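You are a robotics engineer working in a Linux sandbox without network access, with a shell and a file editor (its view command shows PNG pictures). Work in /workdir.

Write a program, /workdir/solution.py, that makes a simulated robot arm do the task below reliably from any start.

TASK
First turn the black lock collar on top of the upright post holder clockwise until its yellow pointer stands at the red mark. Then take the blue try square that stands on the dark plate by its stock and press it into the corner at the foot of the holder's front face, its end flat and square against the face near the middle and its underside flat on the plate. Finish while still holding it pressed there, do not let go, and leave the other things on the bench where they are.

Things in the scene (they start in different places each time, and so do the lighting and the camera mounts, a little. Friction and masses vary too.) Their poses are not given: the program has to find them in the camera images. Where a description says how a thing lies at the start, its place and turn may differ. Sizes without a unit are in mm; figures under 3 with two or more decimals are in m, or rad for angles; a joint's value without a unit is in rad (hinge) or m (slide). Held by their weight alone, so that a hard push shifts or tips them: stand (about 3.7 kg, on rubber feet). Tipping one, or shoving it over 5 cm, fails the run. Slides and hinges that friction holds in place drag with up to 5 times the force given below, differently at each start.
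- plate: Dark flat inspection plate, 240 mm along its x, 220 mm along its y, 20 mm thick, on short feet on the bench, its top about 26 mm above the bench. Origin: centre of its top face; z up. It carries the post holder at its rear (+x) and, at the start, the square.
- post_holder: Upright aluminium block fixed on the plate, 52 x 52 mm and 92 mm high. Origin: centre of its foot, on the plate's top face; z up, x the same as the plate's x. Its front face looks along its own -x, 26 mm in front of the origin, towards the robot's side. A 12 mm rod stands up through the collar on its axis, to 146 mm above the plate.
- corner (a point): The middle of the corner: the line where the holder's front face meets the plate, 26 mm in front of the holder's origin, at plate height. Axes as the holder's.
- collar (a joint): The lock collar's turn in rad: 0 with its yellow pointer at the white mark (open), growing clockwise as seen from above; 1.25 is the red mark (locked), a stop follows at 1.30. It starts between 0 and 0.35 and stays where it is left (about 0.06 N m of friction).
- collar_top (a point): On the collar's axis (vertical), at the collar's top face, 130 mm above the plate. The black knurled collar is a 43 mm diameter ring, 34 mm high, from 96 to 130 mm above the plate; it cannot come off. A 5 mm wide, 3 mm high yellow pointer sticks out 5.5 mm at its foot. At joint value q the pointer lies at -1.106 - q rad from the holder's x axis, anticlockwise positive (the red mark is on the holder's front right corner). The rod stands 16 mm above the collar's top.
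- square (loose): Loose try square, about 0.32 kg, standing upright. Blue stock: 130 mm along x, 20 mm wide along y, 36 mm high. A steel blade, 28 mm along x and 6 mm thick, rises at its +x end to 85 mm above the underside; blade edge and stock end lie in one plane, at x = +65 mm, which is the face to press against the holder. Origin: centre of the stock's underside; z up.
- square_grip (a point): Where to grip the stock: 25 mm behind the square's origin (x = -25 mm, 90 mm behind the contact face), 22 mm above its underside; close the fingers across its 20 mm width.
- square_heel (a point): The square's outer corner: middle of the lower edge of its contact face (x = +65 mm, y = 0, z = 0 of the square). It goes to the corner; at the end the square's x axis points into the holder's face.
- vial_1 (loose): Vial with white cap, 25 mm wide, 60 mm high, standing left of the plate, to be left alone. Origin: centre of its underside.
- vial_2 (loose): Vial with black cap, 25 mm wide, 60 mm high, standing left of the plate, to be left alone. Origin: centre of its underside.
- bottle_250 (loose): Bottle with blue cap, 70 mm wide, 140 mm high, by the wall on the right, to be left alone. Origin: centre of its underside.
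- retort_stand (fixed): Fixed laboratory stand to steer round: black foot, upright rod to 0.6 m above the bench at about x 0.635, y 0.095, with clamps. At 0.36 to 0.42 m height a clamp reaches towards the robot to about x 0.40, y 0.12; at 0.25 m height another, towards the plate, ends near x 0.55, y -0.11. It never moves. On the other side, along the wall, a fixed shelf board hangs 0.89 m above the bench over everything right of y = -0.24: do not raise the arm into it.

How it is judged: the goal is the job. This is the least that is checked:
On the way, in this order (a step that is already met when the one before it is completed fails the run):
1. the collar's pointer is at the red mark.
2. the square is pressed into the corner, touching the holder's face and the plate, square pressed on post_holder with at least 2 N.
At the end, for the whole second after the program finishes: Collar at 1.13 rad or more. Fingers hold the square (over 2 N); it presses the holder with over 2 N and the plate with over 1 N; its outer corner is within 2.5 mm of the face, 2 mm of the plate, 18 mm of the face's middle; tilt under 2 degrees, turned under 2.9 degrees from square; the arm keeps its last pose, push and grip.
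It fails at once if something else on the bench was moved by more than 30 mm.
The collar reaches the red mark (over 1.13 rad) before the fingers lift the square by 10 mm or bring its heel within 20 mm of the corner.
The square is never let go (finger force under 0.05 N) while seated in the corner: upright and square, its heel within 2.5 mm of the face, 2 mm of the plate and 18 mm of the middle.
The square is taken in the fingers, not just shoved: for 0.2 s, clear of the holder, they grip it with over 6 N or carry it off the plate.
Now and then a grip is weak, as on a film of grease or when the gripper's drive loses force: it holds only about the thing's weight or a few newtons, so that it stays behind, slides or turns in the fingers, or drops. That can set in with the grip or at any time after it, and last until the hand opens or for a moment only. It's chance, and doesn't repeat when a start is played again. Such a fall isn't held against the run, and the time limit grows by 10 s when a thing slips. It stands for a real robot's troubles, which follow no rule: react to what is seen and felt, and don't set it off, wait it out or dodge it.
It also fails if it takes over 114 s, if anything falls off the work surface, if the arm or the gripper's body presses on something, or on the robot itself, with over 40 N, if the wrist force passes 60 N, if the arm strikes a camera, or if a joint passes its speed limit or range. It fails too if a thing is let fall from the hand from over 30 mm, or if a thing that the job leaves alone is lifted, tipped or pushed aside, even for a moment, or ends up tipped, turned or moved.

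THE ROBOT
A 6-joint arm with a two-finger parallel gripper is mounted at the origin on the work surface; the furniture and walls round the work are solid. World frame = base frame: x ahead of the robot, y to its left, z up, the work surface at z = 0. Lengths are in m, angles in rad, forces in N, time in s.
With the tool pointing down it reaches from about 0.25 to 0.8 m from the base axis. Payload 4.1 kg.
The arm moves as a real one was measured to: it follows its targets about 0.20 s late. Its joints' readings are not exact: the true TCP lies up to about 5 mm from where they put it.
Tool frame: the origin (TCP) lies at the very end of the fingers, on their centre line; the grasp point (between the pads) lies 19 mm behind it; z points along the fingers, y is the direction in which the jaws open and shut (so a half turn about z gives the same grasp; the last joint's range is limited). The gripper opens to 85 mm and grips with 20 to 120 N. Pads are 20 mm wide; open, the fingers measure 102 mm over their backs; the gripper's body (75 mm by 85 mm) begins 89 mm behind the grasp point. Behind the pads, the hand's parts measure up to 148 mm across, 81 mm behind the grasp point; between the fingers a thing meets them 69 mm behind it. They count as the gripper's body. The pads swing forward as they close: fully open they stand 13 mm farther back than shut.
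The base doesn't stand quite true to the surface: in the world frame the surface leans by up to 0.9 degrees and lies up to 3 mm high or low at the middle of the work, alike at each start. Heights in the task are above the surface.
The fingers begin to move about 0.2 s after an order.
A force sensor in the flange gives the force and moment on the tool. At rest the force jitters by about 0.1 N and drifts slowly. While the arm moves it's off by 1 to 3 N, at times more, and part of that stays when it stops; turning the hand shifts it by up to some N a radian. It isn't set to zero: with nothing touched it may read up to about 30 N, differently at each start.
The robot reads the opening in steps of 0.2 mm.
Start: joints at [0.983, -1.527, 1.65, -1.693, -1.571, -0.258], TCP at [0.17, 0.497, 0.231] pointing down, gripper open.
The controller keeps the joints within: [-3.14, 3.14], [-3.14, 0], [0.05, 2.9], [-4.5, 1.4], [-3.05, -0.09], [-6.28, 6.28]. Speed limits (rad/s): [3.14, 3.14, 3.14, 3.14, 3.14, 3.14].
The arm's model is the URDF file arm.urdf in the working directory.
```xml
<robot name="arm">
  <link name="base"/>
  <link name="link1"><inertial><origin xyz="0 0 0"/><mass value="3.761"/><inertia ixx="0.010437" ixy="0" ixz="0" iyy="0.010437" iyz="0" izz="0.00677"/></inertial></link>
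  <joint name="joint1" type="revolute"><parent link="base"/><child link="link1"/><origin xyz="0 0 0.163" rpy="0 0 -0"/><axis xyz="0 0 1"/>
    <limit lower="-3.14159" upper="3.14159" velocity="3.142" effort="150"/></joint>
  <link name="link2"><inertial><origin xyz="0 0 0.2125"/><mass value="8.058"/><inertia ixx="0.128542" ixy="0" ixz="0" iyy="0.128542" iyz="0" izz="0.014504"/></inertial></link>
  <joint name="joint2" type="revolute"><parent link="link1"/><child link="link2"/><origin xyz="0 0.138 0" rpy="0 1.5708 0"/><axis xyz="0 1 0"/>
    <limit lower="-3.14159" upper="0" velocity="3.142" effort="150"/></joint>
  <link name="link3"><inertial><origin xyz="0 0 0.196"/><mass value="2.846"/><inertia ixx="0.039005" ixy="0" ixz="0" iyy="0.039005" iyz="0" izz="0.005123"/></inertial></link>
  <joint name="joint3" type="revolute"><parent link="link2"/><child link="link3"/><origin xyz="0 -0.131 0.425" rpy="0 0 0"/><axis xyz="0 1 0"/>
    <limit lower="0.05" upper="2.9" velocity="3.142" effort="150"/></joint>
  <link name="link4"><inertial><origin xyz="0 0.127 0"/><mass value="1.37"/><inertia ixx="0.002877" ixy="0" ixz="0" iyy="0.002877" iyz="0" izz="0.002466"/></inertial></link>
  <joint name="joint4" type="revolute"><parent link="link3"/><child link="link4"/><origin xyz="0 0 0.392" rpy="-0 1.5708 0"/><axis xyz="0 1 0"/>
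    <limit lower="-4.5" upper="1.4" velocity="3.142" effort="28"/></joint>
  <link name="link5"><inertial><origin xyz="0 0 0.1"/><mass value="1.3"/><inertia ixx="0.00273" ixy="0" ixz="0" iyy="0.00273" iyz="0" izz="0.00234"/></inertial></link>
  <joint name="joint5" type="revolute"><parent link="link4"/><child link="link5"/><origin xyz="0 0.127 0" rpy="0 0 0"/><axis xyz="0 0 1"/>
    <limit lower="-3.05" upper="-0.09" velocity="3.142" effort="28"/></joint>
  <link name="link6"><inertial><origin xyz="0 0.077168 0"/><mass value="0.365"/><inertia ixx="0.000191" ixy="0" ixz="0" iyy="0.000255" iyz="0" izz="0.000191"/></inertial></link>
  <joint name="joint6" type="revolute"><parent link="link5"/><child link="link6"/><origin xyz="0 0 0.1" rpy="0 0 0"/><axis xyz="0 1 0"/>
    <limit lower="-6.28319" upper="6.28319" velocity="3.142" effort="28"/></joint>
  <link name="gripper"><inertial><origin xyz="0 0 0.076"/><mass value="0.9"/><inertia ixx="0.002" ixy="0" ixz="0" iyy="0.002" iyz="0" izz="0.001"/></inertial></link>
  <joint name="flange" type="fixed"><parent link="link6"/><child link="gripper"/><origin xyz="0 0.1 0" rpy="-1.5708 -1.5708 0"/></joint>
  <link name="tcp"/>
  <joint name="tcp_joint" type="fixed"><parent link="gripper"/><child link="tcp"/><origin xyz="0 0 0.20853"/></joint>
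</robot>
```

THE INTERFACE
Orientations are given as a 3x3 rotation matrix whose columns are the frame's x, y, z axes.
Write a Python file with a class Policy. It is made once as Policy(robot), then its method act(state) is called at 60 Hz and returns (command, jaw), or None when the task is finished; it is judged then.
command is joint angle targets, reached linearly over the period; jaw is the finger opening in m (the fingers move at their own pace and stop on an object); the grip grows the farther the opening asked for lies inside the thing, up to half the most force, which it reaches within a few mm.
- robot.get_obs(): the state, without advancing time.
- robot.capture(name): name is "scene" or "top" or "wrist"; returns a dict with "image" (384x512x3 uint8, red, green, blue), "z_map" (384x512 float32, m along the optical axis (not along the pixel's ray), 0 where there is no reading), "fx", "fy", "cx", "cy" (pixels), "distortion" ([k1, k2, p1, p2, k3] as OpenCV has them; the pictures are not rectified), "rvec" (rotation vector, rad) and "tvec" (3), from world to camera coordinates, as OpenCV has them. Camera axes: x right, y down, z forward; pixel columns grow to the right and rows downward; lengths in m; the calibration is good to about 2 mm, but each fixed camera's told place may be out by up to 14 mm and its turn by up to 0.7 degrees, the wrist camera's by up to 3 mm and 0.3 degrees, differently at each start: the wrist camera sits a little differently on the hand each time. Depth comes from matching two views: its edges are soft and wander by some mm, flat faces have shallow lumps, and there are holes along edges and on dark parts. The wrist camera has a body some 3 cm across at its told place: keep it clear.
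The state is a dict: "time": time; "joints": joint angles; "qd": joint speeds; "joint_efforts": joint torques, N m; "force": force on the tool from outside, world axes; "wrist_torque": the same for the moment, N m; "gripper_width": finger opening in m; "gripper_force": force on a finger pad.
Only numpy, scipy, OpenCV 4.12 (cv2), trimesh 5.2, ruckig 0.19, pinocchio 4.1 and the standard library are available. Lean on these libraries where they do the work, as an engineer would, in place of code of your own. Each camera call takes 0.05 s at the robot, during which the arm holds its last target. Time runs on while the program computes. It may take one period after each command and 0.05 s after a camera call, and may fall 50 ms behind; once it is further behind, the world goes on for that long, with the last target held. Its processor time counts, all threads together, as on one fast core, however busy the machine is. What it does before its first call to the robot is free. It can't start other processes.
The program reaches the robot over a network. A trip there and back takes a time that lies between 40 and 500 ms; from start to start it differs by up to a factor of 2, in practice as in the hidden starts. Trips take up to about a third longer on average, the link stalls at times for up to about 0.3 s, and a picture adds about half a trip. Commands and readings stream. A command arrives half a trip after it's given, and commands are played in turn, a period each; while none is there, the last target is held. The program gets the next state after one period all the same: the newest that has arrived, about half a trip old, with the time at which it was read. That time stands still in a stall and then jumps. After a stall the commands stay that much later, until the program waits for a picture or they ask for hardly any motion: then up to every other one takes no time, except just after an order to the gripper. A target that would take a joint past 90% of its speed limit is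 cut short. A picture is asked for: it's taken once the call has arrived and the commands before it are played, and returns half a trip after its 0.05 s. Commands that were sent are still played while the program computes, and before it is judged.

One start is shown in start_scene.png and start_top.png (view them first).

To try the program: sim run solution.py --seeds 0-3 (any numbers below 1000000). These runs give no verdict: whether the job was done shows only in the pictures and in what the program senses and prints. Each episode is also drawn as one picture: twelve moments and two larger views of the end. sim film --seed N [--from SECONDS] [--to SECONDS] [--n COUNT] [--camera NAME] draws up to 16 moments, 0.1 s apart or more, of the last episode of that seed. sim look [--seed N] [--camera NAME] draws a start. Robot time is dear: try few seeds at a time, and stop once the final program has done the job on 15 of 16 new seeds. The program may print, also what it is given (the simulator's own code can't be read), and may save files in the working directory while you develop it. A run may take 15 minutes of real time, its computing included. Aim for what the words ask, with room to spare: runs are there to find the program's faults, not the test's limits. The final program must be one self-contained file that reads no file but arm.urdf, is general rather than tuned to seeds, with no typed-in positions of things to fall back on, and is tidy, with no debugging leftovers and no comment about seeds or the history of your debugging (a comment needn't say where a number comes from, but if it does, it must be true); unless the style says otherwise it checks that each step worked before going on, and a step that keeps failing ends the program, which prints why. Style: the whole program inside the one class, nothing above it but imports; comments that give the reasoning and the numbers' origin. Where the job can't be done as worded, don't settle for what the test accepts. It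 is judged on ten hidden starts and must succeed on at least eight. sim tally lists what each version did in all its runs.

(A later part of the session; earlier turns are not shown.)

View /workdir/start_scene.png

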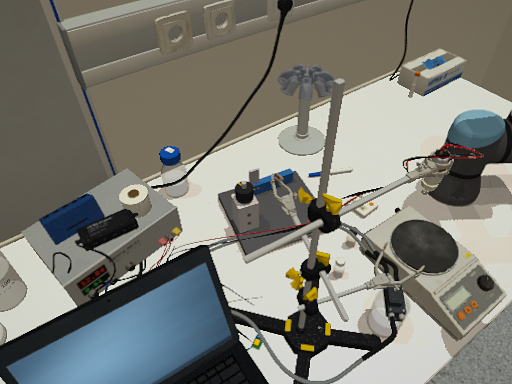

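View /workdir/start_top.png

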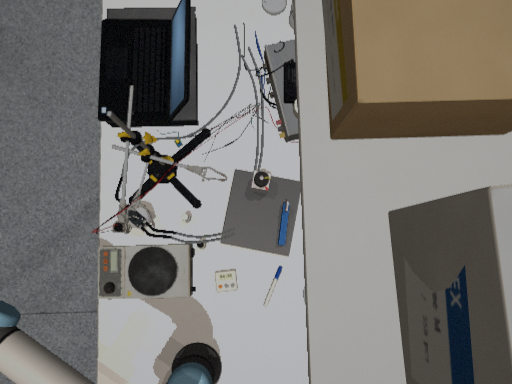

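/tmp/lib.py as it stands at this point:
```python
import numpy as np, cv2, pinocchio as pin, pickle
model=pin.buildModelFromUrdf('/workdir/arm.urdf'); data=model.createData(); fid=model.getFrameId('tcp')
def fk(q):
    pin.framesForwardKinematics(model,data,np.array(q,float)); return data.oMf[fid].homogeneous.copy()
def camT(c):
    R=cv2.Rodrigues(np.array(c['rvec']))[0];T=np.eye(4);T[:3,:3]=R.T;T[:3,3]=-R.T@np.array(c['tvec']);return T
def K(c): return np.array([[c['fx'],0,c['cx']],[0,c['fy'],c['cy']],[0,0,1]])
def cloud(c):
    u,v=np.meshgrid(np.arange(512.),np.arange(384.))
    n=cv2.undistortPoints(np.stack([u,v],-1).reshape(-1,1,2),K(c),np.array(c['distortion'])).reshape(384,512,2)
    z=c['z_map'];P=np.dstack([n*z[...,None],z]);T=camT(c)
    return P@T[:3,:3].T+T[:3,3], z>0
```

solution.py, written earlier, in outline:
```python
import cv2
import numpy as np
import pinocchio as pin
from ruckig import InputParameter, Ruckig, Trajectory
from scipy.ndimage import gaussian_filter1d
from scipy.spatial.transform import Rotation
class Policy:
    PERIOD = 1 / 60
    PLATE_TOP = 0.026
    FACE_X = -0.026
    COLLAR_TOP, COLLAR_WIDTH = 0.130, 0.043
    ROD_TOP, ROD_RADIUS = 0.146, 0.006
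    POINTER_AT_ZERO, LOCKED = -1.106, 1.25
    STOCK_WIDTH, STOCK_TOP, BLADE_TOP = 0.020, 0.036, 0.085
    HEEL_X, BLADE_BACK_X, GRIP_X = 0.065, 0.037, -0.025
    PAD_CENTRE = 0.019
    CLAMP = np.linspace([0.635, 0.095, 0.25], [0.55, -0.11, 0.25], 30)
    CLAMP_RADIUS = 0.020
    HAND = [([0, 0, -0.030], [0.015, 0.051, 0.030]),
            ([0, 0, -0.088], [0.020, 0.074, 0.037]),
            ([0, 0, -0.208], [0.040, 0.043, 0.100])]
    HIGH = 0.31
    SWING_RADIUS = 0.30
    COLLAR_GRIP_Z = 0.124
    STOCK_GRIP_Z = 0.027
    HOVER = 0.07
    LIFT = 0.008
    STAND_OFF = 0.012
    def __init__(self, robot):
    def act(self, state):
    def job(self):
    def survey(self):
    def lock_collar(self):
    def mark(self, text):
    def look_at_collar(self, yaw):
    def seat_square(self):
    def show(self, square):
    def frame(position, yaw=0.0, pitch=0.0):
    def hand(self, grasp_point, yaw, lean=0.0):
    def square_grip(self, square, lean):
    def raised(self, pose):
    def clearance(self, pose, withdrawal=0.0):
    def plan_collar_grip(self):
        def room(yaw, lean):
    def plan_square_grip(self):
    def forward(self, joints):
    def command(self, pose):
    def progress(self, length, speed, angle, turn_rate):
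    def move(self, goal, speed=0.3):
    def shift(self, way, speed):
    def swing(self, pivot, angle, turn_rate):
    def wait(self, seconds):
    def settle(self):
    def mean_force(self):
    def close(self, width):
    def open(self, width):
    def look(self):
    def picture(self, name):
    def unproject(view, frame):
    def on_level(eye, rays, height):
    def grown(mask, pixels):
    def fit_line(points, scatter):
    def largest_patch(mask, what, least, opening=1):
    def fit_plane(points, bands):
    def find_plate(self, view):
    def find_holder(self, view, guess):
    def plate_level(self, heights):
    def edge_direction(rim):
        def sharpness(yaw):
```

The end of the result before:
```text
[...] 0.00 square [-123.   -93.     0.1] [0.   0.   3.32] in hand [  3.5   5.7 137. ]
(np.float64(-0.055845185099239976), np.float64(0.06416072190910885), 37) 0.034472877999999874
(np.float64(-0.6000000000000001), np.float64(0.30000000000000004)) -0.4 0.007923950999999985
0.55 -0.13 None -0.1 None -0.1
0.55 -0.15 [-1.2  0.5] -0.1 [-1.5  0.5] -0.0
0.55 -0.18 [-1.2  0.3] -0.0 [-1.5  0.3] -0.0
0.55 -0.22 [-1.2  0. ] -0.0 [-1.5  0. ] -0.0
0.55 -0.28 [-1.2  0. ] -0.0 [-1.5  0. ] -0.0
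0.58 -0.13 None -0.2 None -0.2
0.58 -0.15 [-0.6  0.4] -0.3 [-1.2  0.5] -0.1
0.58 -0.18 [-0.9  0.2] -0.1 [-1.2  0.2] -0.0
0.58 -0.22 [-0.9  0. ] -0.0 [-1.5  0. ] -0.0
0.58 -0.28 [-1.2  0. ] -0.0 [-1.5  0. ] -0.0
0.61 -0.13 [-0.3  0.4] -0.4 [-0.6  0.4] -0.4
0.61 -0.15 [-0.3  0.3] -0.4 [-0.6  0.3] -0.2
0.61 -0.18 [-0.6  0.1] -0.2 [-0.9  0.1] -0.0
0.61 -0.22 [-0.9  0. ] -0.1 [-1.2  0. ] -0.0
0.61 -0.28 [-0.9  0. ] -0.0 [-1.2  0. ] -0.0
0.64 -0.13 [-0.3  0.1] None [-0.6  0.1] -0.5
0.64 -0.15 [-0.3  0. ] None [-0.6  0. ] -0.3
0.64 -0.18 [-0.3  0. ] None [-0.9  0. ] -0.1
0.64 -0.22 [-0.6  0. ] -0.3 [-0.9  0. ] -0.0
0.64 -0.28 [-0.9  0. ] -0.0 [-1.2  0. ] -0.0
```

```bash
cd /workdir && cat > dev/rec.py <<'E'
import sys, os, pickle, time
sys.path.insert(0, '/workdir')
import numpy as np
import solution
class Rec:
    def __init__(s, robot, pol): s.r=robot; s.p=pol; s.n=0
    def get_obs(s): return s.r.get_obs()
    def capture(s, name):
        c=s.r.capture(name); p=s.p
        d=dict(c); d.update(name=name,q=p.joints.copy(),t=p.state['time'],holder=None if p.holder is None else p.holder.homogeneous.copy(),shift=p.camera_shift.copy())
        pickle.dump(d,open(f'{p.dir}/shot{s.n:02d}.pkl','wb')); s.n+=1
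        return c
class Policy(solution.Policy):
    def __init__(s, robot):
        s.dir=f'/workdir/dev/log/{time.time_ns()}'; os.makedirs(s.dir); print(s.dir)
        s.f=open(s.dir+'/log.bin','wb',buffering=0)
        super().__init__(Rec(robot,s))
    def act(s, st):
        r=super().act(st)
        H=np.eye(4) if s.holder is None else s.holder.homogeneous
        s.f.write(np.r_[st['time'],st['joints'],s.joints,st['force'],st['wrist_torque'],st['gripper_width'],st['gripper_force'],s.jaw,H.ravel()].tobytes())
        return r
E
cat > /tmp/plot.py <<'E'
import sys,glob;from lib import *
def load(d=None):
    d=d or sorted(glob.glob('/workdir/dev/log/*'))[-1]
    A=np.fromfile(d+'/log.bin').reshape(-1,38);H=A[-1,22:].reshape(4,4);Hi=np.linalg.inv(H)
    pm=np.array([(Hi@fk(a[1:7]))[:3,3] for a in A])*1e3;pc=np.array([(Hi@fk(a[7:13]))[:3,3] for a in A])*1e3
    return d,A,pm,pc,A[:,13:16]@H[:3,:3],A[:,16:19]@H[:3,:3]
if __name__=='__main__':
    t0,t1,step=float(sys.argv[1]),float(sys.argv[2]),int(sys.argv[3])
    d,A,pm,pc,F,M=load(sys.argv[4] if len(sys.argv)>4 else None)
    np.set_printoptions(precision=2,suppress=True,linewidth=200,formatter={'float':lambda x:'%7.2f'%x})
    I=np.where((A[:,0]>=t0)&(A[:,0]<=t1))[0];F0=F[I[:6]].mean(0);M0=M[I[:6]].mean(0)
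    for i in I[::step]: print('%.2f'%A[i,0],pc[i],pm[i],'F',F[i]-F0,'M',M[i]-M0,'w %.1f/%.1f f %.1f'%(A[i,19]*1e3,A[i,21]*1e3,A[i,20]))
E
sim run dev/rec.py --seeds 1
```

```text
seed 1: ran (58.89 s, 0.21 s of it while the program computed)
  peaks (forces smoothed over 0.04 s; joint_speed as a share of its limit): {'wrist_N': 24.04, 'joint_speed': 0.69}
  printed:
    /workdir/dev/log/1799217286815465186
    pca angle 0.18089127751637513
    collar plan -0.6000000000000001 0.30000000000000004
    pca angle 0.1891140357791945
    pca angle 0.23349992236969008
    shift [0.00227909 0.00111546] angle 0.20907642103852475 [ 0.61286716 -0.14018852  0.01858675]
    16.32 collar close
    grip 0.0392 59.60125431418419
    18.88 collar turn
    22.60 collar open
    pca angle 1.2290458932961041
    angle 1.2475023261363047 [ 0.6128522  -0.14015767  0.01837318]
    square plan -0.30000000000000004
    30.39 square [-119.2  -92.2   -0. ] [ 0.   -0.08  3.24] in hand [23.8  1.8 86.6]
    32.78 square close
    grip 0.01715 59.09878671169281
    35.44 square [-1.194e+02 -9.270e+01 -1.000e-01] [ 0.   -0.06  3.33] in hand [15.6  0.5 14.2]
    37.15 square [-119.9  -92.3    7. ] [0.   0.19 3.21] in hand [14.9  0.1 15. ]
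    40.35 square [-103.1   -0.     8.7] [0.   0.02 0.01] in hand [15.1  0.1 14.3]
    42.92 down
    45.82 touched
    53.73 touched
    57.05 square [-90.3  -0.5  -0. ] [ 0.   -0.11  0.03] in hand [15.2  0.6 13.5]
seed 1 drawn, picture: /workdir/pics/film_3_1.png
1 run
```

```bash
cd /tmp; python plot.py 16 24.5 8; echo; python plot.py 32.5 41 15; echo; python plot.py 42.6 57 10
```

View /workdir/pics/film_3_1.png

```text
16.00 [  -5.57    0.38  106.06] [  -5.31    0.36  106.95] F [   0.12   -0.17    0.04] M [   0.00   -0.00    0.01] w 63.0/63.0 f 0.0
16.13 [  -5.57    0.38  106.06] [  -5.49    0.38  106.32] F [  -0.15    0.11    0.14] M [  -0.00    0.01   -0.02] w 63.0/63.0 f 0.0
16.27 [  -5.57    0.38  106.06] [  -5.55    0.36  106.12] F [  -0.02    0.16    0.29] M [   0.00   -0.00   -0.00] w 63.0/63.0 f 0.0
16.40 [  -5.57    0.38  106.06] [  -5.57    0.39  106.06] F [   0.20   -0.07    0.22] M [   0.01   -0.00   -0.00] w 63.0/61.5 f 0.0
16.52 [  -5.57    0.38  106.06] [  -5.58    0.37  106.07] F [   0.07    0.07    0.09] M [  -0.00    0.01   -0.00] w 63.0/58.4 f 0.0
16.67 [  -5.57    0.38  106.06] [  -5.55    0.39  106.07] F [   0.07    0.04    0.17] M [  -0.01   -0.02   -0.01] w 63.0/55.4 f 0.0
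16.80 [  -5.57    0.38  106.06] [  -5.55    0.37  106.06] F [   0.00    0.04    0.19] M [   0.01    0.01   -0.01] w 62.7/52.4 f 0.0
16.93 [  -5.57    0.38  106.06] [  -5.55    0.38  106.02] F [  -0.04    0.12    0.18] M [   0.01   -0.01   -0.02] w 60.0/49.3 f 0.0
17.06 [  -5.57    0.38  106.06] [  -5.57    0.40  106.06] F [  -0.03   -0.08    0.47] M [   0.02    0.00   -0.00] w 57.3/46.3 f 0.0
17.20 [  -5.57    0.38  106.06] [  -5.57    0.39  106.05] F [   0.11   -0.05    0.21] M [  -0.01   -0.00   -0.02] w 54.1/43.3 f 0.0
17.33 [  -5.57    0.38  106.06] [  -5.57    0.36  106.05] F [  -0.19    0.15    0.15] M [  -0.02    0.00   -0.01] w 51.0/40.2 f 0.0
17.47 [  -5.57    0.38  106.06] [  -5.57    0.37  106.08] F [  -0.01    0.11    0.21] M [  -0.00   -0.01    0.01] w 48.0/37.2 f 0.0
17.57 [  -5.57    0.38  106.06] [  -5.58    0.40  106.02] F [  -0.07    0.07    0.22] M [  -0.00   -0.00   -0.00] w 45.6/34.1 f 0.0
17.73 [  -5.57    0.38  106.06] [  -5.50   -0.07  106.28] F [   0.40   -2.27    3.47] M [  -0.73    0.23    0.23] w 42.1/33.0 f 11.2
17.87 [  -5.57    0.38  106.06] [  -5.38   -0.08  106.63] F [   0.99   -1.57    7.93] M [  -0.50    0.50    0.16] w 39.9/33.0 f 48.4
18.00 [  -5.57    0.38  106.06] [  -5.32   -0.09  106.80] F [   0.78   -1.57    7.38] M [  -0.53    0.47    0.17] w 39.2/33.0 f 59.6
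18.13 [  -5.57    0.38  106.06] [  -5.31   -0.12  106.82] F [   0.61   -1.57    7.27] M [  -0.53    0.46    0.17] w 39.2/33.0 f 59.6
18.27 [  -5.57    0.38  106.06] [  -5.33   -0.09  106.79] F [   0.76   -1.68    7.13] M [  -0.53    0.47    0.17] w 39.2/33.0 f 59.6
18.40 [  -5.57    0.38  106.06] [  -5.33   -0.07  106.74] F [   0.88   -1.70    7.06] M [  -0.53    0.47    0.17] w 39.2/33.0 f 59.6
18.53 [  -5.57    0.38  106.06] [  -5.33   -0.12  106.76] F [   0.78   -1.63    7.36] M [  -0.52    0.46    0.18] w 39.2/33.0 f 59.6
18.67 [  -5.57    0.38  106.06] [  -5.34   -0.12  106.78] F [   0.65   -1.75    7.07] M [  -0.52    0.45    0.16] w 39.2/33.0 f 59.6
18.80 [  -5.57    0.38  106.06] [  -5.34   -0.12  106.76] F [   0.66   -1.78    7.11] M [  -0.51    0.48    0.17] w 39.2/33.0 f 59.6
18.92 [  -5.57    0.38  106.06] [  -5.34   -0.10  106.80] F [   0.61   -1.78    7.21] M [  -0.52    0.46    0.17] w 39.2/33.0 f 59.6
19.07 [  -5.55    0.51  106.06] [  -5.35   -0.13  106.77] F [   0.76   -1.66    7.32] M [  -0.53    0.45    0.17] w 39.2/33.0 f 59.6
19.20 [  -5.51    0.84  106.06] [  -5.33   -0.10  106.76] F [   0.67   -1.67    7.28] M [  -0.53    0.47    0.17] w 39.2/33.0 f 59.6
19.33 [  -5.44    1.21  106.06] [  -5.30   -0.07  106.83] F [   0.75   -1.78    7.18] M [  -0.56    0.42    0.34] w 39.2/33.0 f 59.5
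19.47 [  -5.34    1.57  106.06] [  -5.31    0.07  106.79] F [   0.39   -2.27    7.12] M [  -0.59    0.51    0.47] w 39.2/33.0 f 59.5
19.59 [  -5.22    1.92  106.06] [  -5.29    0.23  106.83] F [   0.41   -2.35    7.33] M [  -0.59    0.51    0.47] w 39.2/33.0 f 59.5
19.73 [  -5.07    2.27  106.06] [  -5.24    0.55  106.79] F [   0.26   -1.88    7.70] M [  -0.58    0.53    0.46] w 39.2/33.0 f 59.6
19.87 [  -4.91    2.60  106.06] [  -5.12    0.91  106.82] F [   0.73   -2.20    7.89] M [  -0.58    0.53    0.46] w 39.2/33.0 f 59.6
20.00 [  -4.72    2.93  106.06] [  -5.02    1.22  106.82] F [   0.28   -1.90    8.36] M [  -0.61    0.54    0.47] w 39.2/33.0 f 59.7
20.12 [  -4.51    3.24  106.06] [  -4.85    1.54  106.87] F [  -0.06   -1.50    8.85] M [  -0.63    0.54    0.46] w 39.2/33.0 f 59.7
20.27 [  -4.28    3.53  106.06] [  -4.72    1.89  106.84] F [   0.91   -1.58    8.51] M [  -0.66    0.55    0.47] w 39.2/33.0 f 59.7
20.39 [  -4.03    3.81  106.06] [  -4.48    2.15  106.95] F [   0.56   -2.47    9.18] M [  -0.72    0.48    0.49] w 39.2/33.0 f 59.7
20.52 [  -3.76    4.07  106.06] [  -4.31    2.47  106.89] F [   0.33   -2.01    9.43] M [  -0.75    0.52    0.49] w 39.2/33.0 f 59.8
20.67 [  -3.47    4.31  106.06] [  -4.08    2.72  106.93] F [  -0.42   -2.43    9.56] M [  -0.76    0.56    0.50] w 39.2/33.0 f 59.8
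20.80 [  -3.17    4.54  106.06] [  -3.83    2.97  106.97] F [  -0.53   -2.75    9.45] M [  -0.79    0.58    0.51] w 39.2/33.0 f 59.8
20.93 [  -2.86    4.74  106.06] [  -3.64    3.29  106.89] F [  -0.81   -2.56    9.32] M [  -0.78    0.66    0.52] w 39.2/33.0 f 59.8
21.07 [  -2.56    4.91  106.06] [  -3.35    3.51  106.93] F [  -1.36   -2.31    9.62] M [  -0.78    0.74    0.51] w 39.2/33.0 f 59.8
21.20 [  -2.42    4.98  106.06] [  -3.05    3.76  106.94] F [  -1.37   -1.51    8.82] M [  -0.76    0.79    0.53] w 39.2/33.0 f 59.8
21.33 [  -2.41    4.98  106.06] [  -2.79    3.94  106.91] F [  -1.64   -1.57    9.68] M [  -0.75    0.86    0.54] w 39.2/33.0 f 59.8
21.46 [  -2.41    4.98  106.06] [  -2.50    4.12  106.94] F [  -2.17   -1.33    9.91] M [  -0.75    0.86    0.52] w 39.2/33.0 f 59.8
21.59 [  -2.41    4.98  106.06] [  -2.32    4.14  106.98] F [  -1.63   -1.68   10.02] M [  -0.76    0.80    0.52] w 39.2/33.0 f 59.8
21.73 [  -2.41    4.98  106.06] [  -2.22    4.23  107.01] F [  -1.93   -1.94   10.26] M [  -0.79    0.84    0.52] w 39.2/33.0 f 59.8
21.87 [  -2.41    4.98  106.06] [  -2.18    4.27  106.98] F [  -2.12   -1.85   10.22] M [  -0.81    0.89    0.52] w 39.2/33.0 f 59.8
22.00 [  -2.41    4.98  106.06] [  -2.15    4.24  106.97] F [  -2.04   -1.74   10.13] M [  -0.79    0.90    0.54] w 39.2/33.0 f 59.8
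22.13 [  -2.41    4.98  106.06] [  -2.17    4.25  106.97] F [  -1.95   -1.55    9.97] M [  -0.80    0.89    0.56] w 39.2/33.0 f 59.8
22.27 [  -2.41    4.98  106.06] [  -2.17    4.22  107.02] F [  -1.93   -1.79    9.99] M [  -0.80    0.90    0.53] w 39.2/33.0 f 59.9
22.40 [  -2.41    4.98  106.06] [  -2.18    4.24  106.97] F [  -2.22   -1.56   10.04] M [  -0.81    0.90    0.55] w 39.2/33.0 f 59.9
22.53 [  -2.41    4.98  106.06] [  -2.17    4.24  107.00] F [  -2.09   -1.58   10.09] M [  -0.79    0.91    0.54] w 39.2/33.0 f 59.9
22.65 [  -2.41    4.98  106.06] [  -2.19    4.26  106.96] F [  -2.18   -1.76    9.88] M [  -0.81    0.90    0.54] w 39.2/63.0 f 59.8
22.80 [  -2.41    4.98  106.06] [  -2.18    4.22  106.99] F [  -2.17   -1.59   10.02] M [  -0.80    0.90    0.53] w 39.2/63.0 f 59.8
22.93 [  -2.41    4.98  106.06] [  -2.17    4.23  106.99] F [  -1.97   -1.68    9.99] M [  -0.81    0.91    0.53] w 39.2/63.0 f 59.9
23.07 [  -2.41    4.98  106.06] [  -2.21    4.26  106.94] F [  -1.70   -0.43   -2.19] M [  -1.44    0.30    0.43] w 40.7/63.0 f 34.3
23.19 [  -2.41    4.98  106.06] [  -2.40    4.96  106.10] F [  -1.15    2.35    0.07] M [  -0.35    0.26    0.06] w 59.0/63.0 f 0.0
23.32 [  -2.20    4.55  107.63] [  -2.43    4.98  106.03] F [  -1.32    2.35   -0.09] M [  -0.35    0.25    0.05] w 63.0/63.0 f 0.0
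23.47 [  -0.81    1.68  117.91] [  -2.41    4.96  106.06] F [  -1.23    2.36    0.18] M [  -0.35    0.26    0.05] w 63.0/63.0 f 0.0
23.59 [   2.15   -4.47  139.93] [  -2.40    5.00  106.08] F [  -1.25    2.41    0.06] M [  -0.36    0.26    0.06] w 63.0/63.0 f 0.0
23.73 [   6.60  -13.70  173.01] [  -2.27    4.62  107.43] F [  -1.63    2.48   -1.06] M [  -0.35    0.26    0.05] w 63.0/63.0 f 0.0
23.87 [  11.69  -24.26  210.85] [  -1.29    2.58  114.81] F [  -1.75    3.02   -1.69] M [  -0.34    0.25    0.06] w 63.0/63.0 f 0.0
24.00 [  16.52  -34.26  246.72] [   1.23   -2.37  132.11] F [  -0.77    4.27   -1.59] M [  -0.35    0.26    0.05] w 63.0/63.0 f 0.0
24.13 [  20.08  -41.64  273.15] [   5.46  -10.45  160.02] F [  -2.61    3.39   -0.33] M [  -0.34    0.27    0.04] w 63.0/63.0 f 0.0
24.26 [  22.05  -45.73  287.82] [  10.29  -19.86  192.56] F [  -0.78    2.14    0.40] M [  -0.35    0.27    0.05] w 63.0/63.0 f 0.0
24.40 [  22.59  -46.84  291.79] [  15.74  -30.65  230.45] F [  -1.36    1.84   -0.97] M [  -0.34    0.24    0.04] w 63.0/63.0 f 0.0

32.52 [-138.57  -93.27    8.85] [-138.74  -93.24    9.22] F [   0.17    0.02    0.11] M [  -0.00   -0.00    0.00] w 50.0/50.0 f 0.0
32.77 [-138.57  -93.27    8.85] [-138.58  -93.25    8.87] F [  -0.28    0.10    0.12] M [   0.01    0.00   -0.01] w 50.0/50.0 f 0.0
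33.02 [-138.57  -93.27    8.85] [-138.56  -93.23    8.84] F [  -0.03    0.01    0.05] M [  -0.01   -0.01   -0.01] w 50.0/42.9 f 0.0
33.27 [-138.57  -93.27    8.85] [-138.59  -93.28    8.83] F [  -0.07   -0.17   -0.06] M [  -0.01   -0.00    0.01] w 49.7/35.3 f 0.0
33.52 [-138.57  -93.27    8.85] [-138.57  -93.27    8.84] F [  -0.07   -0.07    0.04] M [   0.00   -0.00    0.02] w 42.4/27.7 f 0.0
33.77 [-138.57  -93.27    8.85] [-138.57  -93.28    8.85] F [  -0.38    0.04    0.04] M [  -0.01    0.01   -0.00] w 34.5/20.1 f 0.0
34.02 [-138.57  -93.27    8.85] [-138.57  -93.24    8.84] F [  -0.13   -0.12   -0.05] M [  -0.02   -0.01    0.01] w 26.9/12.5 f 0.0
34.27 [-138.57  -93.27    8.85] [-138.56  -93.27    8.84] F [  -0.85   -0.24    1.99] M [  -0.00    0.02    0.00] w 19.8/10.0 f 2.4
34.52 [-138.57  -93.27    8.85] [-138.42  -93.48    9.18] F [  -1.63    0.59    4.48] M [   0.26   -0.00    0.08] w 17.1/10.0 f 59.1
34.77 [-138.57  -93.27    8.85] [-138.43  -93.46    9.17] F [  -1.41    0.74    4.60] M [   0.25    0.01    0.09] w 17.1/10.0 f 59.1
35.02 [-138.57  -93.27    8.85] [-138.42  -93.44    9.17] F [  -1.57    0.60    4.61] M [   0.26    0.01    0.08] w 17.1/10.0 f 59.1
35.27 [-138.57  -93.27    8.85] [-138.42  -93.43    9.13] F [  -1.60    0.55    4.58] M [   0.26   -0.01    0.10] w 17.1/10.0 f 59.1
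35.94 [-138.57  -93.27    9.48] [-138.41  -93.45    9.18] F [  -1.66    0.79    4.66] M [   0.26    0.02    0.09] w 17.1/10.0 f 59.1
36.18 [-138.57  -93.27   16.22] [-138.42  -93.42    9.16] F [  -1.50    0.65    4.73] M [   0.25   -0.01    0.08] w 17.1/10.0 f 59.1
36.44 [-138.57  -93.27   16.85] [-138.86  -93.01   10.75] F [  -0.36   -0.47   -4.58] M [  -0.03    0.48   -0.02] w 17.1/10.0 f 58.8
36.67 [-138.57  -93.27   16.85] [-138.80  -93.09   15.30] F [   0.32   -0.33   -4.45] M [  -0.03    0.46   -0.00] w 17.1/10.0 f 58.8
36.93 [-138.57  -93.27   16.85] [-138.81  -93.03   16.39] F [   0.26   -0.23   -4.85] M [  -0.02    0.48   -0.01] w 17.1/10.0 f 58.8
37.61 [-138.55  -93.19   16.85] [-138.84  -93.01   16.41] F [   0.46   -0.31   -4.92] M [  -0.03    0.49   -0.01] w 17.1/10.0 f 58.8
37.83 [-136.28  -80.60   16.98] [-138.84  -93.03   16.44] F [   0.29   -0.50   -4.76] M [  -0.03    0.46   -0.01] w 17.1/10.0 f 58.8
38.11 [-132.74  -60.98   17.19] [-138.43  -90.77   16.45] F [  -0.35   -0.90   -4.87] M [  -0.10    0.47   -0.03] w 17.1/10.0 f 58.8
38.35 [-129.20  -41.36   17.40] [-135.85  -76.76   16.64] F [   0.88   -1.29   -3.77] M [  -0.02    0.46   -0.02] w 17.1/10.0 f 58.8
38.59 [-125.66  -21.74   17.60] [-132.50  -58.29   16.84] F [   0.84   -0.49   -4.82] M [  -0.00    0.47   -0.01] w 17.1/10.0 f 58.8
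38.86 [-122.29   -3.04   17.80] [-128.79  -37.66   17.03] F [  -0.03   -0.86   -5.07] M [   0.02    0.48    0.01] w 17.1/10.0 f 58.8
39.11 [-121.73    0.09   17.83] [-125.32  -18.42   17.22] F [   0.24    0.07   -4.49] M [   0.03    0.48   -0.01] w 17.1/10.0 f 58.8
39.36 [-121.73    0.09   17.83] [-122.57   -3.06   17.44] F [  -0.09    0.42   -4.75] M [   0.10    0.48    0.02] w 17.1/10.0 f 58.8
39.60 [-121.73    0.09   17.83] [-122.09    0.03   17.41] F [  -0.05   -0.62   -4.40] M [   0.04    0.46   -0.01] w 17.1/10.0 f 58.8
39.85 [-121.73    0.09   17.83] [-122.04    0.26   17.43] F [   0.09   -0.35   -4.54] M [   0.03    0.46   -0.02] w 17.1/10.0 f 58.8
40.11 [-121.73    0.09   17.83] [-122.05    0.29   17.43] F [  -0.16   -0.45   -4.41] M [   0.02    0.47   -0.02] w 17.1/10.0 f 58.8
40.35 [-121.73    0.09   17.83] [-122.04    0.30   17.43] F [  -0.09   -0.54   -4.42] M [   0.03    0.48   -0.01] w 17.1/10.0 f 58.8

42.61 [-114.73    0.09   11.13] [-115.04    0.31   10.72] F [  -0.18   -0.02    0.12] M [  -0.00   -0.00   -0.01] w 17.1/10.0 f 58.8
42.77 [-114.73    0.09   11.13] [-115.03    0.30   10.74] F [  -0.02   -0.10   -0.05] M [   0.00    0.01    0.01] w 17.1/10.0 f 58.8
42.95 [-114.73    0.09   11.10] [-115.03    0.30   10.70] F [  -0.06    0.12   -0.02] M [  -0.00    0.00   -0.01] w 17.1/10.0 f 58.8
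43.12 [-114.73    0.09   10.93] [-115.03    0.29   10.74] F [  -0.01   -0.09   -0.17] M [  -0.01    0.00   -0.02] w 17.1/10.0 f 58.8
43.28 [-114.73    0.09   10.76] [-115.04    0.29   10.72] F [  -0.22    0.16    0.09] M [   0.00    0.01   -0.01] w 17.1/10.0 f 58.8
43.43 [-114.73    0.09   10.60] [-115.03    0.29   10.64] F [  -0.11   -0.01    0.03] M [  -0.00    0.00   -0.01] w 17.1/10.0 f 58.8
43.62 [-114.73    0.09   10.43] [-115.04    0.28   10.46] F [   0.07   -0.00    0.09] M [  -0.00    0.00   -0.00] w 17.1/10.0 f 58.8
43.77 [-114.73    0.09   10.26] [-115.03    0.29   10.31] F [   0.08   -0.01   -0.16] M [   0.01    0.00   -0.00] w 17.1/10.0 f 58.8
43.93 [-114.73    0.09   10.10] [-115.03    0.31   10.14] F [   0.08   -0.20   -0.16] M [  -0.01    0.02   -0.01] w 17.1/10.0 f 58.8
44.12 [-114.73    0.09    9.93] [-115.05    0.29    9.97] F [   0.02   -0.19    0.06] M [  -0.00    0.00   -0.01] w 17.1/10.0 f 58.8
44.28 [-114.73    0.09    9.76] [-115.04    0.33    9.80] F [   0.07   -0.06   -0.21] M [   0.01    0.02   -0.02] w 17.1/10.0 f 58.8
44.45 [-114.73    0.09    9.60] [-115.02    0.32    9.63] F [   0.13   -0.02   -0.03] M [   0.00    0.00    0.01] w 17.1/10.0 f 58.8
44.62 [-114.73    0.09    9.43] [-115.06    0.31    9.46] F [   0.12   -0.17   -0.04] M [   0.02   -0.01   -0.01] w 17.1/10.0 f 58.8
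44.78 [-114.73    0.09    9.26] [-115.01    0.31    9.32] F [   0.16   -0.18   -0.29] M [  -0.01    0.00    0.01] w 17.1/10.0 f 58.8
44.95 [-114.73    0.09    9.10] [-115.05    0.30    9.12] F [   0.21   -0.22   -0.35] M [  -0.00    0.01   -0.02] w 17.1/10.0 f 58.8
45.12 [-114.73    0.09    8.93] [-115.03    0.32    8.96] F [   0.17   -0.09   -0.28] M [  -0.00    0.01   -0.01] w 17.1/10.0 f 58.8
45.28 [-114.73    0.09    8.76] [-115.00    0.30    8.83] F [   0.23    0.01   -0.03] M [  -0.00    0.01   -0.00] w 17.1/10.0 f 58.8
45.45 [-114.73    0.09    8.60] [-115.00    0.28    8.68] F [   0.08   -0.07    0.99] M [   0.03   -0.05    0.01] w 17.1/10.0 f 58.9
45.62 [-114.73    0.09    8.43] [-114.89    0.19    8.68] F [  -0.30    0.21    2.86] M [   0.09   -0.11    0.03] w 17.1/10.0 f 59.1
45.77 [-114.73    0.09    8.26] [-114.82    0.14    8.65] F [  -0.61    0.45    4.63] M [   0.14   -0.16    0.06] w 17.1/10.0 f 59.3
45.94 [-114.73    0.09    8.25] [-114.72    0.10    8.57] F [  -0.90    0.46    6.50] M [   0.19   -0.23    0.06] w 17.1/10.0 f 59.4
46.12 [-114.73    0.09    8.25] [-114.63    0.01    8.57] F [  -1.34    0.72    8.20] M [   0.28   -0.27    0.10] w 17.1/10.0 f 59.7
46.27 [-114.73    0.09    8.25] [-114.58   -0.02    8.54] F [  -1.81    0.82    9.17] M [   0.31   -0.28    0.11] w 17.1/10.0 f 59.8
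46.45 [-114.73    0.09    8.25] [-114.54   -0.06    8.59] F [  -1.99    0.86    9.41] M [   0.33   -0.28    0.11] w 17.1/10.0 f 59.8
46.62 [-114.73    0.09    8.25] [-114.57   -0.04    8.54] F [  -1.73    0.83    9.28] M [   0.34   -0.29    0.11] w 17.1/10.0 f 59.8
46.78 [-114.73    0.09    8.25] [-114.56   -0.01    8.55] F [  -1.83    0.88    9.29] M [   0.33   -0.28    0.10] w 17.1/10.0 f 59.8
46.95 [-114.73    0.09    8.25] [-114.56   -0.04    8.53] F [  -1.85    0.95    9.23] M [   0.33   -0.28    0.10] w 17.1/10.0 f 59.8
47.11 [-114.73    0.09    8.25] [-114.54   -0.09    8.61] F [  -1.69    0.87    9.47] M [   0.33   -0.28    0.09] w 17.1/10.0 f 59.8
47.28 [-114.73    0.09    8.25] [-114.55   -0.04    8.57] F [  -1.91    1.10    9.43] M [   0.35   -0.29    0.10] w 17.1/10.0 f 59.8
47.45 [-114.73    0.09    8.25] [-114.54   -0.04    8.59] F [  -1.91    0.98    9.44] M [   0.34   -0.28    0.12] w 17.1/10.0 f 59.8
47.61 [-114.73    0.09    8.25] [-114.56   -0.05    8.56] F [  -1.82    0.86    9.28] M [   0.33   -0.29    0.10] w 17.1/10.0 f 59.8
47.78 [-114.73    0.09    8.25] [-114.55   -0.06    8.57] F [  -2.05    0.82    9.55] M [   0.34   -0.27    0.10] w 17.1/10.0 f 59.8
47.95 [-114.59    0.09    8.25] [-114.56   -0.03    8.55] F [  -1.92    1.10    9.40] M [   0.32   -0.28    0.10] w 17.1/10.0 f 59.8
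48.12 [-114.43    0.09    8.25] [-114.56   -0.06    8.56] F [  -1.91    0.95    9.47] M [   0.33   -0.27    0.09] w 17.1/10.0 f 59.8
48.28 [-114.26    0.09    8.25] [-114.49   -0.05    8.57] F [  -1.66    0.77    9.27] M [   0.30   -0.28    0.08] w 17.1/10.0 f 59.8
48.43 [-114.09    0.09    8.25] [-114.40   -0.09    8.55] F [  -1.99    0.57    9.23] M [   0.23   -0.24    0.07] w 17.1/10.0 f 59.8
48.60 [-113.93    0.09    8.25] [-114.23   -0.09    8.58] F [  -1.94    0.24    9.35] M [   0.16   -0.21    0.04] w 17.1/10.0 f 59.8
48.77 [-113.76    0.09    8.25] [-114.08   -0.14    8.55] F [  -1.91    0.25    9.14] M [   0.10   -0.20    0.02] w 17.1/10.0 f 59.8
48.95 [-113.59    0.09    8.25] [-113.90   -0.12    8.56] F [  -2.09    0.03    9.15] M [   0.08   -0.21    0.01] w 17.1/10.0 f 59.8
49.12 [-113.43    0.09    8.25] [-113.75   -0.16    8.56] F [  -1.88   -0.04    9.07] M [   0.06   -0.21    0.00] w 17.1/10.0 f 59.8
49.27 [-113.26    0.09    8.25] [-113.55   -0.18    8.62] F [  -1.96    0.03    9.19] M [   0.05   -0.18    0.01] w 17.1/10.0 f 59.8
49.45 [-113.09    0.09    8.25] [-113.42   -0.17    8.54] F [  -1.94   -0.15    9.11] M [   0.05   -0.22    0.01] w 17.1/10.0 f 59.8
49.62 [-112.93    0.09    8.25] [-113.26   -0.15    8.55] F [  -1.97   -0.17    9.05] M [   0.07   -0.21    0.00] w 17.1/10.0 f 59.8
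49.77 [-112.76    0.09    8.25] [-113.08   -0.14    8.56] F [  -1.72   -0.35    9.19] M [   0.04   -0.22    0.00] w 17.1/10.0 f 59.8
49.95 [-112.59    0.09    8.25] [-112.93   -0.15    8.55] F [  -1.95   -0.30    9.22] M [   0.06   -0.21   -0.01] w 17.1/10.0 f 59.8
50.11 [-112.43    0.09    8.25] [-112.75   -0.15    8.57] F [  -1.94   -0.19    9.17] M [   0.05   -0.20   -0.01] w 17.1/10.0 f 59.8
50.28 [-112.26    0.09    8.25] [-112.56   -0.20    8.58] F [  -1.91   -0.21    9.29] M [   0.06   -0.20    0.00] w 17.1/10.0 f 59.8
50.42 [-112.09    0.09    8.25] [-112.43   -0.18    8.56] F [  -2.17   -0.25    9.36] M [   0.06   -0.21    0.00] w 17.1/10.0 f 59.8
50.62 [-111.93    0.09    8.25] [-112.24   -0.18    8.57] F [  -2.05   -0.43    9.28] M [   0.04   -0.20   -0.00] w 17.1/10.0 f 59.8
50.78 [-111.76    0.09    8.25] [-112.07   -0.17    8.57] F [  -1.93   -0.34    9.43] M [   0.02   -0.22   -0.00] w 17.1/10.0 f 59.8
50.95 [-111.59    0.09    8.25] [-111.90   -0.17    8.57] F [  -2.00   -0.34    9.32] M [   0.03   -0.21    0.00] w 17.1/10.0 f 59.8
51.12 [-111.43    0.09    8.25] [-111.74   -0.19    8.58] F [  -2.05   -0.04    9.09] M [   0.04   -0.22    0.00] w 17.1/10.0 f 59.8
51.28 [-111.26    0.09    8.25] [-111.58   -0.19    8.58] F [  -2.04   -0.07    9.32] M [   0.05   -0.20   -0.01] w 17.1/10.0 f 59.8
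51.43 [-111.09    0.09    8.25] [-111.40   -0.17    8.57] F [  -2.01   -0.20    9.30] M [   0.05   -0.20    0.01] w 17.1/10.0 f 59.8
51.62 [-110.93    0.09    8.25] [-111.25   -0.18    8.58] F [  -2.27    0.00    9.35] M [   0.03   -0.20   -0.01] w 17.1/10.0 f 59.8
51.77 [-110.76    0.09    8.25] [-111.06   -0.17    8.60] F [  -1.70    0.30    9.18] M [   0.06   -0.20    0.00] w 17.1/10.0 f 59.8
51.95 [-110.59    0.09    8.25] [-110.89   -0.15    8.58] F [  -2.21   -0.01    9.18] M [   0.04   -0.22   -0.00] w 17.1/10.0 f 59.8
52.12 [-110.43    0.09    8.25] [-110.74   -0.20    8.56] F [  -2.12   -0.16    9.06] M [   0.05   -0.21   -0.01] w 17.1/10.0 f 59.8
52.27 [-110.26    0.09    8.25] [-110.60   -0.18    8.56] F [  -1.99   -0.07    8.97] M [   0.04   -0.20   -0.01] w 17.1/10.0 f 59.8
52.45 [-110.09    0.09    8.25] [-110.39   -0.18    8.58] F [  -1.89    0.06    9.18] M [   0.05   -0.22    0.01] w 17.1/10.0 f 59.8
52.60 [-109.93    0.09    8.25] [-110.27   -0.12    8.53] F [  -2.08   -0.05    9.11] M [   0.05   -0.20   -0.01] w 17.1/10.0 f 59.8
52.78 [-109.76    0.09    8.25] [-110.08   -0.17    8.56] F [  -2.14   -0.03    9.13] M [   0.03   -0.21   -0.00] w 17.1/10.0 f 59.8
52.95 [-109.59    0.09    8.25] [-109.91   -0.19    8.57] F [  -1.98   -0.05    8.94] M [   0.05   -0.21   -0.00] w 17.1/10.0 f 59.8
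53.10 [-109.43    0.09    8.25] [-109.75   -0.15    8.56] F [  -2.12   -0.09    9.01] M [   0.05   -0.21    0.03] w 17.1/10.0 f 59.8
53.28 [-109.26    0.09    8.25] [-109.55   -0.14    8.58] F [  -2.03    0.24    9.12] M [   0.04   -0.22    0.03] w 17.1/10.0 f 59.8
53.44 [-109.09    0.09    8.25] [-109.43   -0.17    8.58] F [  -3.41    0.43   10.03] M [   0.13    0.01    0.04] w 17.1/10.0 f 59.9
53.61 [-108.93    0.09    8.25] [-109.39   -0.15    8.54] F [  -6.56    1.38   12.84] M [   0.37    0.67    0.11] w 17.1/10.0 f 60.2
53.77 [-108.83    0.09    8.25] [-109.34   -0.16    8.54] F [  -9.85    2.16   15.36] M [   0.60    1.35    0.19] w 17.1/10.0 f 60.6
53.94 [-108.83    0.09    8.25] [-109.31   -0.22    8.54] F [ -13.29    2.90   17.84] M [   0.87    2.03    0.26] w 17.1/10.0 f 60.9
54.12 [-108.83    0.09    8.25] [-109.27   -0.24    8.53] F [ -16.13    3.73   19.97] M [   1.06    2.61    0.33] w 17.1/10.0 f 61.2
54.28 [-108.83    0.09    8.25] [-109.24   -0.22    8.51] F [ -16.74    4.04   20.62] M [   1.11    2.77    0.36] w 17.1/10.0 f 61.3
54.45 [-108.83    0.09    8.25] [-109.22   -0.23    8.55] F [ -17.00    3.85   20.69] M [   1.12    2.79    0.37] w 17.1/10.0 f 61.3
54.62 [-108.83    0.09    8.25] [-109.28   -0.23    8.49] F [ -17.19    3.89   20.80] M [   1.11    2.81    0.36] w 17.1/10.0 f 61.3
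54.78 [-108.83    0.09    8.25] [-109.24   -0.22    8.54] F [ -16.88    3.75   20.75] M [   1.10    2.80    0.36] w 17.1/10.0 f 61.3
54.94 [-108.83    0.09    8.25] [-109.25   -0.23    8.51] F [ -16.92    4.02   20.64] M [   1.11    2.80    0.35] w 17.1/10.0 f 61.3
55.11 [-108.83    0.09    8.25] [-109.27   -0.17    8.49] F [ -16.85    4.05   20.61] M [   1.12    2.80    0.35] w 17.1/10.0 f 61.3
55.27 [-108.83    0.09    8.25] [-109.24   -0.21    8.54] F [ -16.98    4.01   20.73] M [   1.14    2.77    0.36] w 17.1/10.0 f 61.3
55.45 [-108.83    0.09    8.25] [-109.24   -0.20    8.52] F [ -16.91    4.01   20.56] M [   1.11    2.79    0.36] w 17.1/10.0 f 61.3
55.62 [-108.83    0.09    8.25] [-109.22   -0.21    8.53] F [ -16.99    4.08   20.90] M [   1.12    2.78    0.37] w 17.1/10.0 f 61.3
55.78 [-108.83    0.09    8.25] [-109.23   -0.25    8.55] F [ -16.89    4.01   20.65] M [   1.11    2.79    0.37] w 17.1/10.0 f 61.3
55.95 [-108.83    0.09    8.25] [-109.25   -0.22    8.53] F [ -16.82    3.89   20.69] M [   1.14    2.78    0.37] w 17.1/10.0 f 61.3
56.12 [-108.83    0.09    8.25] [-109.23   -0.22    8.53] F [ -16.93    4.06   20.50] M [   1.12    2.80    0.37] w 17.1/10.0 f 61.3
56.27 [-108.83    0.09    8.25] [-109.23   -0.18    8.52] F [ -16.81    3.99   20.49] M [   1.11    2.80    0.34] w 17.1/10.0 f 61.3
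56.45 [-108.83    0.09    8.25] [-109.27   -0.22    8.51] F [ -16.83    4.00   20.72] M [   1.13    2.79    0.36] w 17.1/10.0 f 61.3
56.62 [-108.83    0.09    8.25] [-109.24   -0.19    8.51] F [ -16.97    4.10   20.62] M [   1.12    2.81    0.36] w 17.1/10.0 f 61.3
56.77 [-108.83    0.09    8.25] [-109.25   -0.19    8.52] F [ -16.81    4.10   20.69] M [   1.11    2.81    0.36] w 17.1/10.0 f 61.3
56.95 [-108.83    0.09    8.25] [-109.26   -0.19    8.50] F [ -16.84    4.12   20.83] M [   1.11    2.80    0.35] w 17.1/10.0 f 61.3
```

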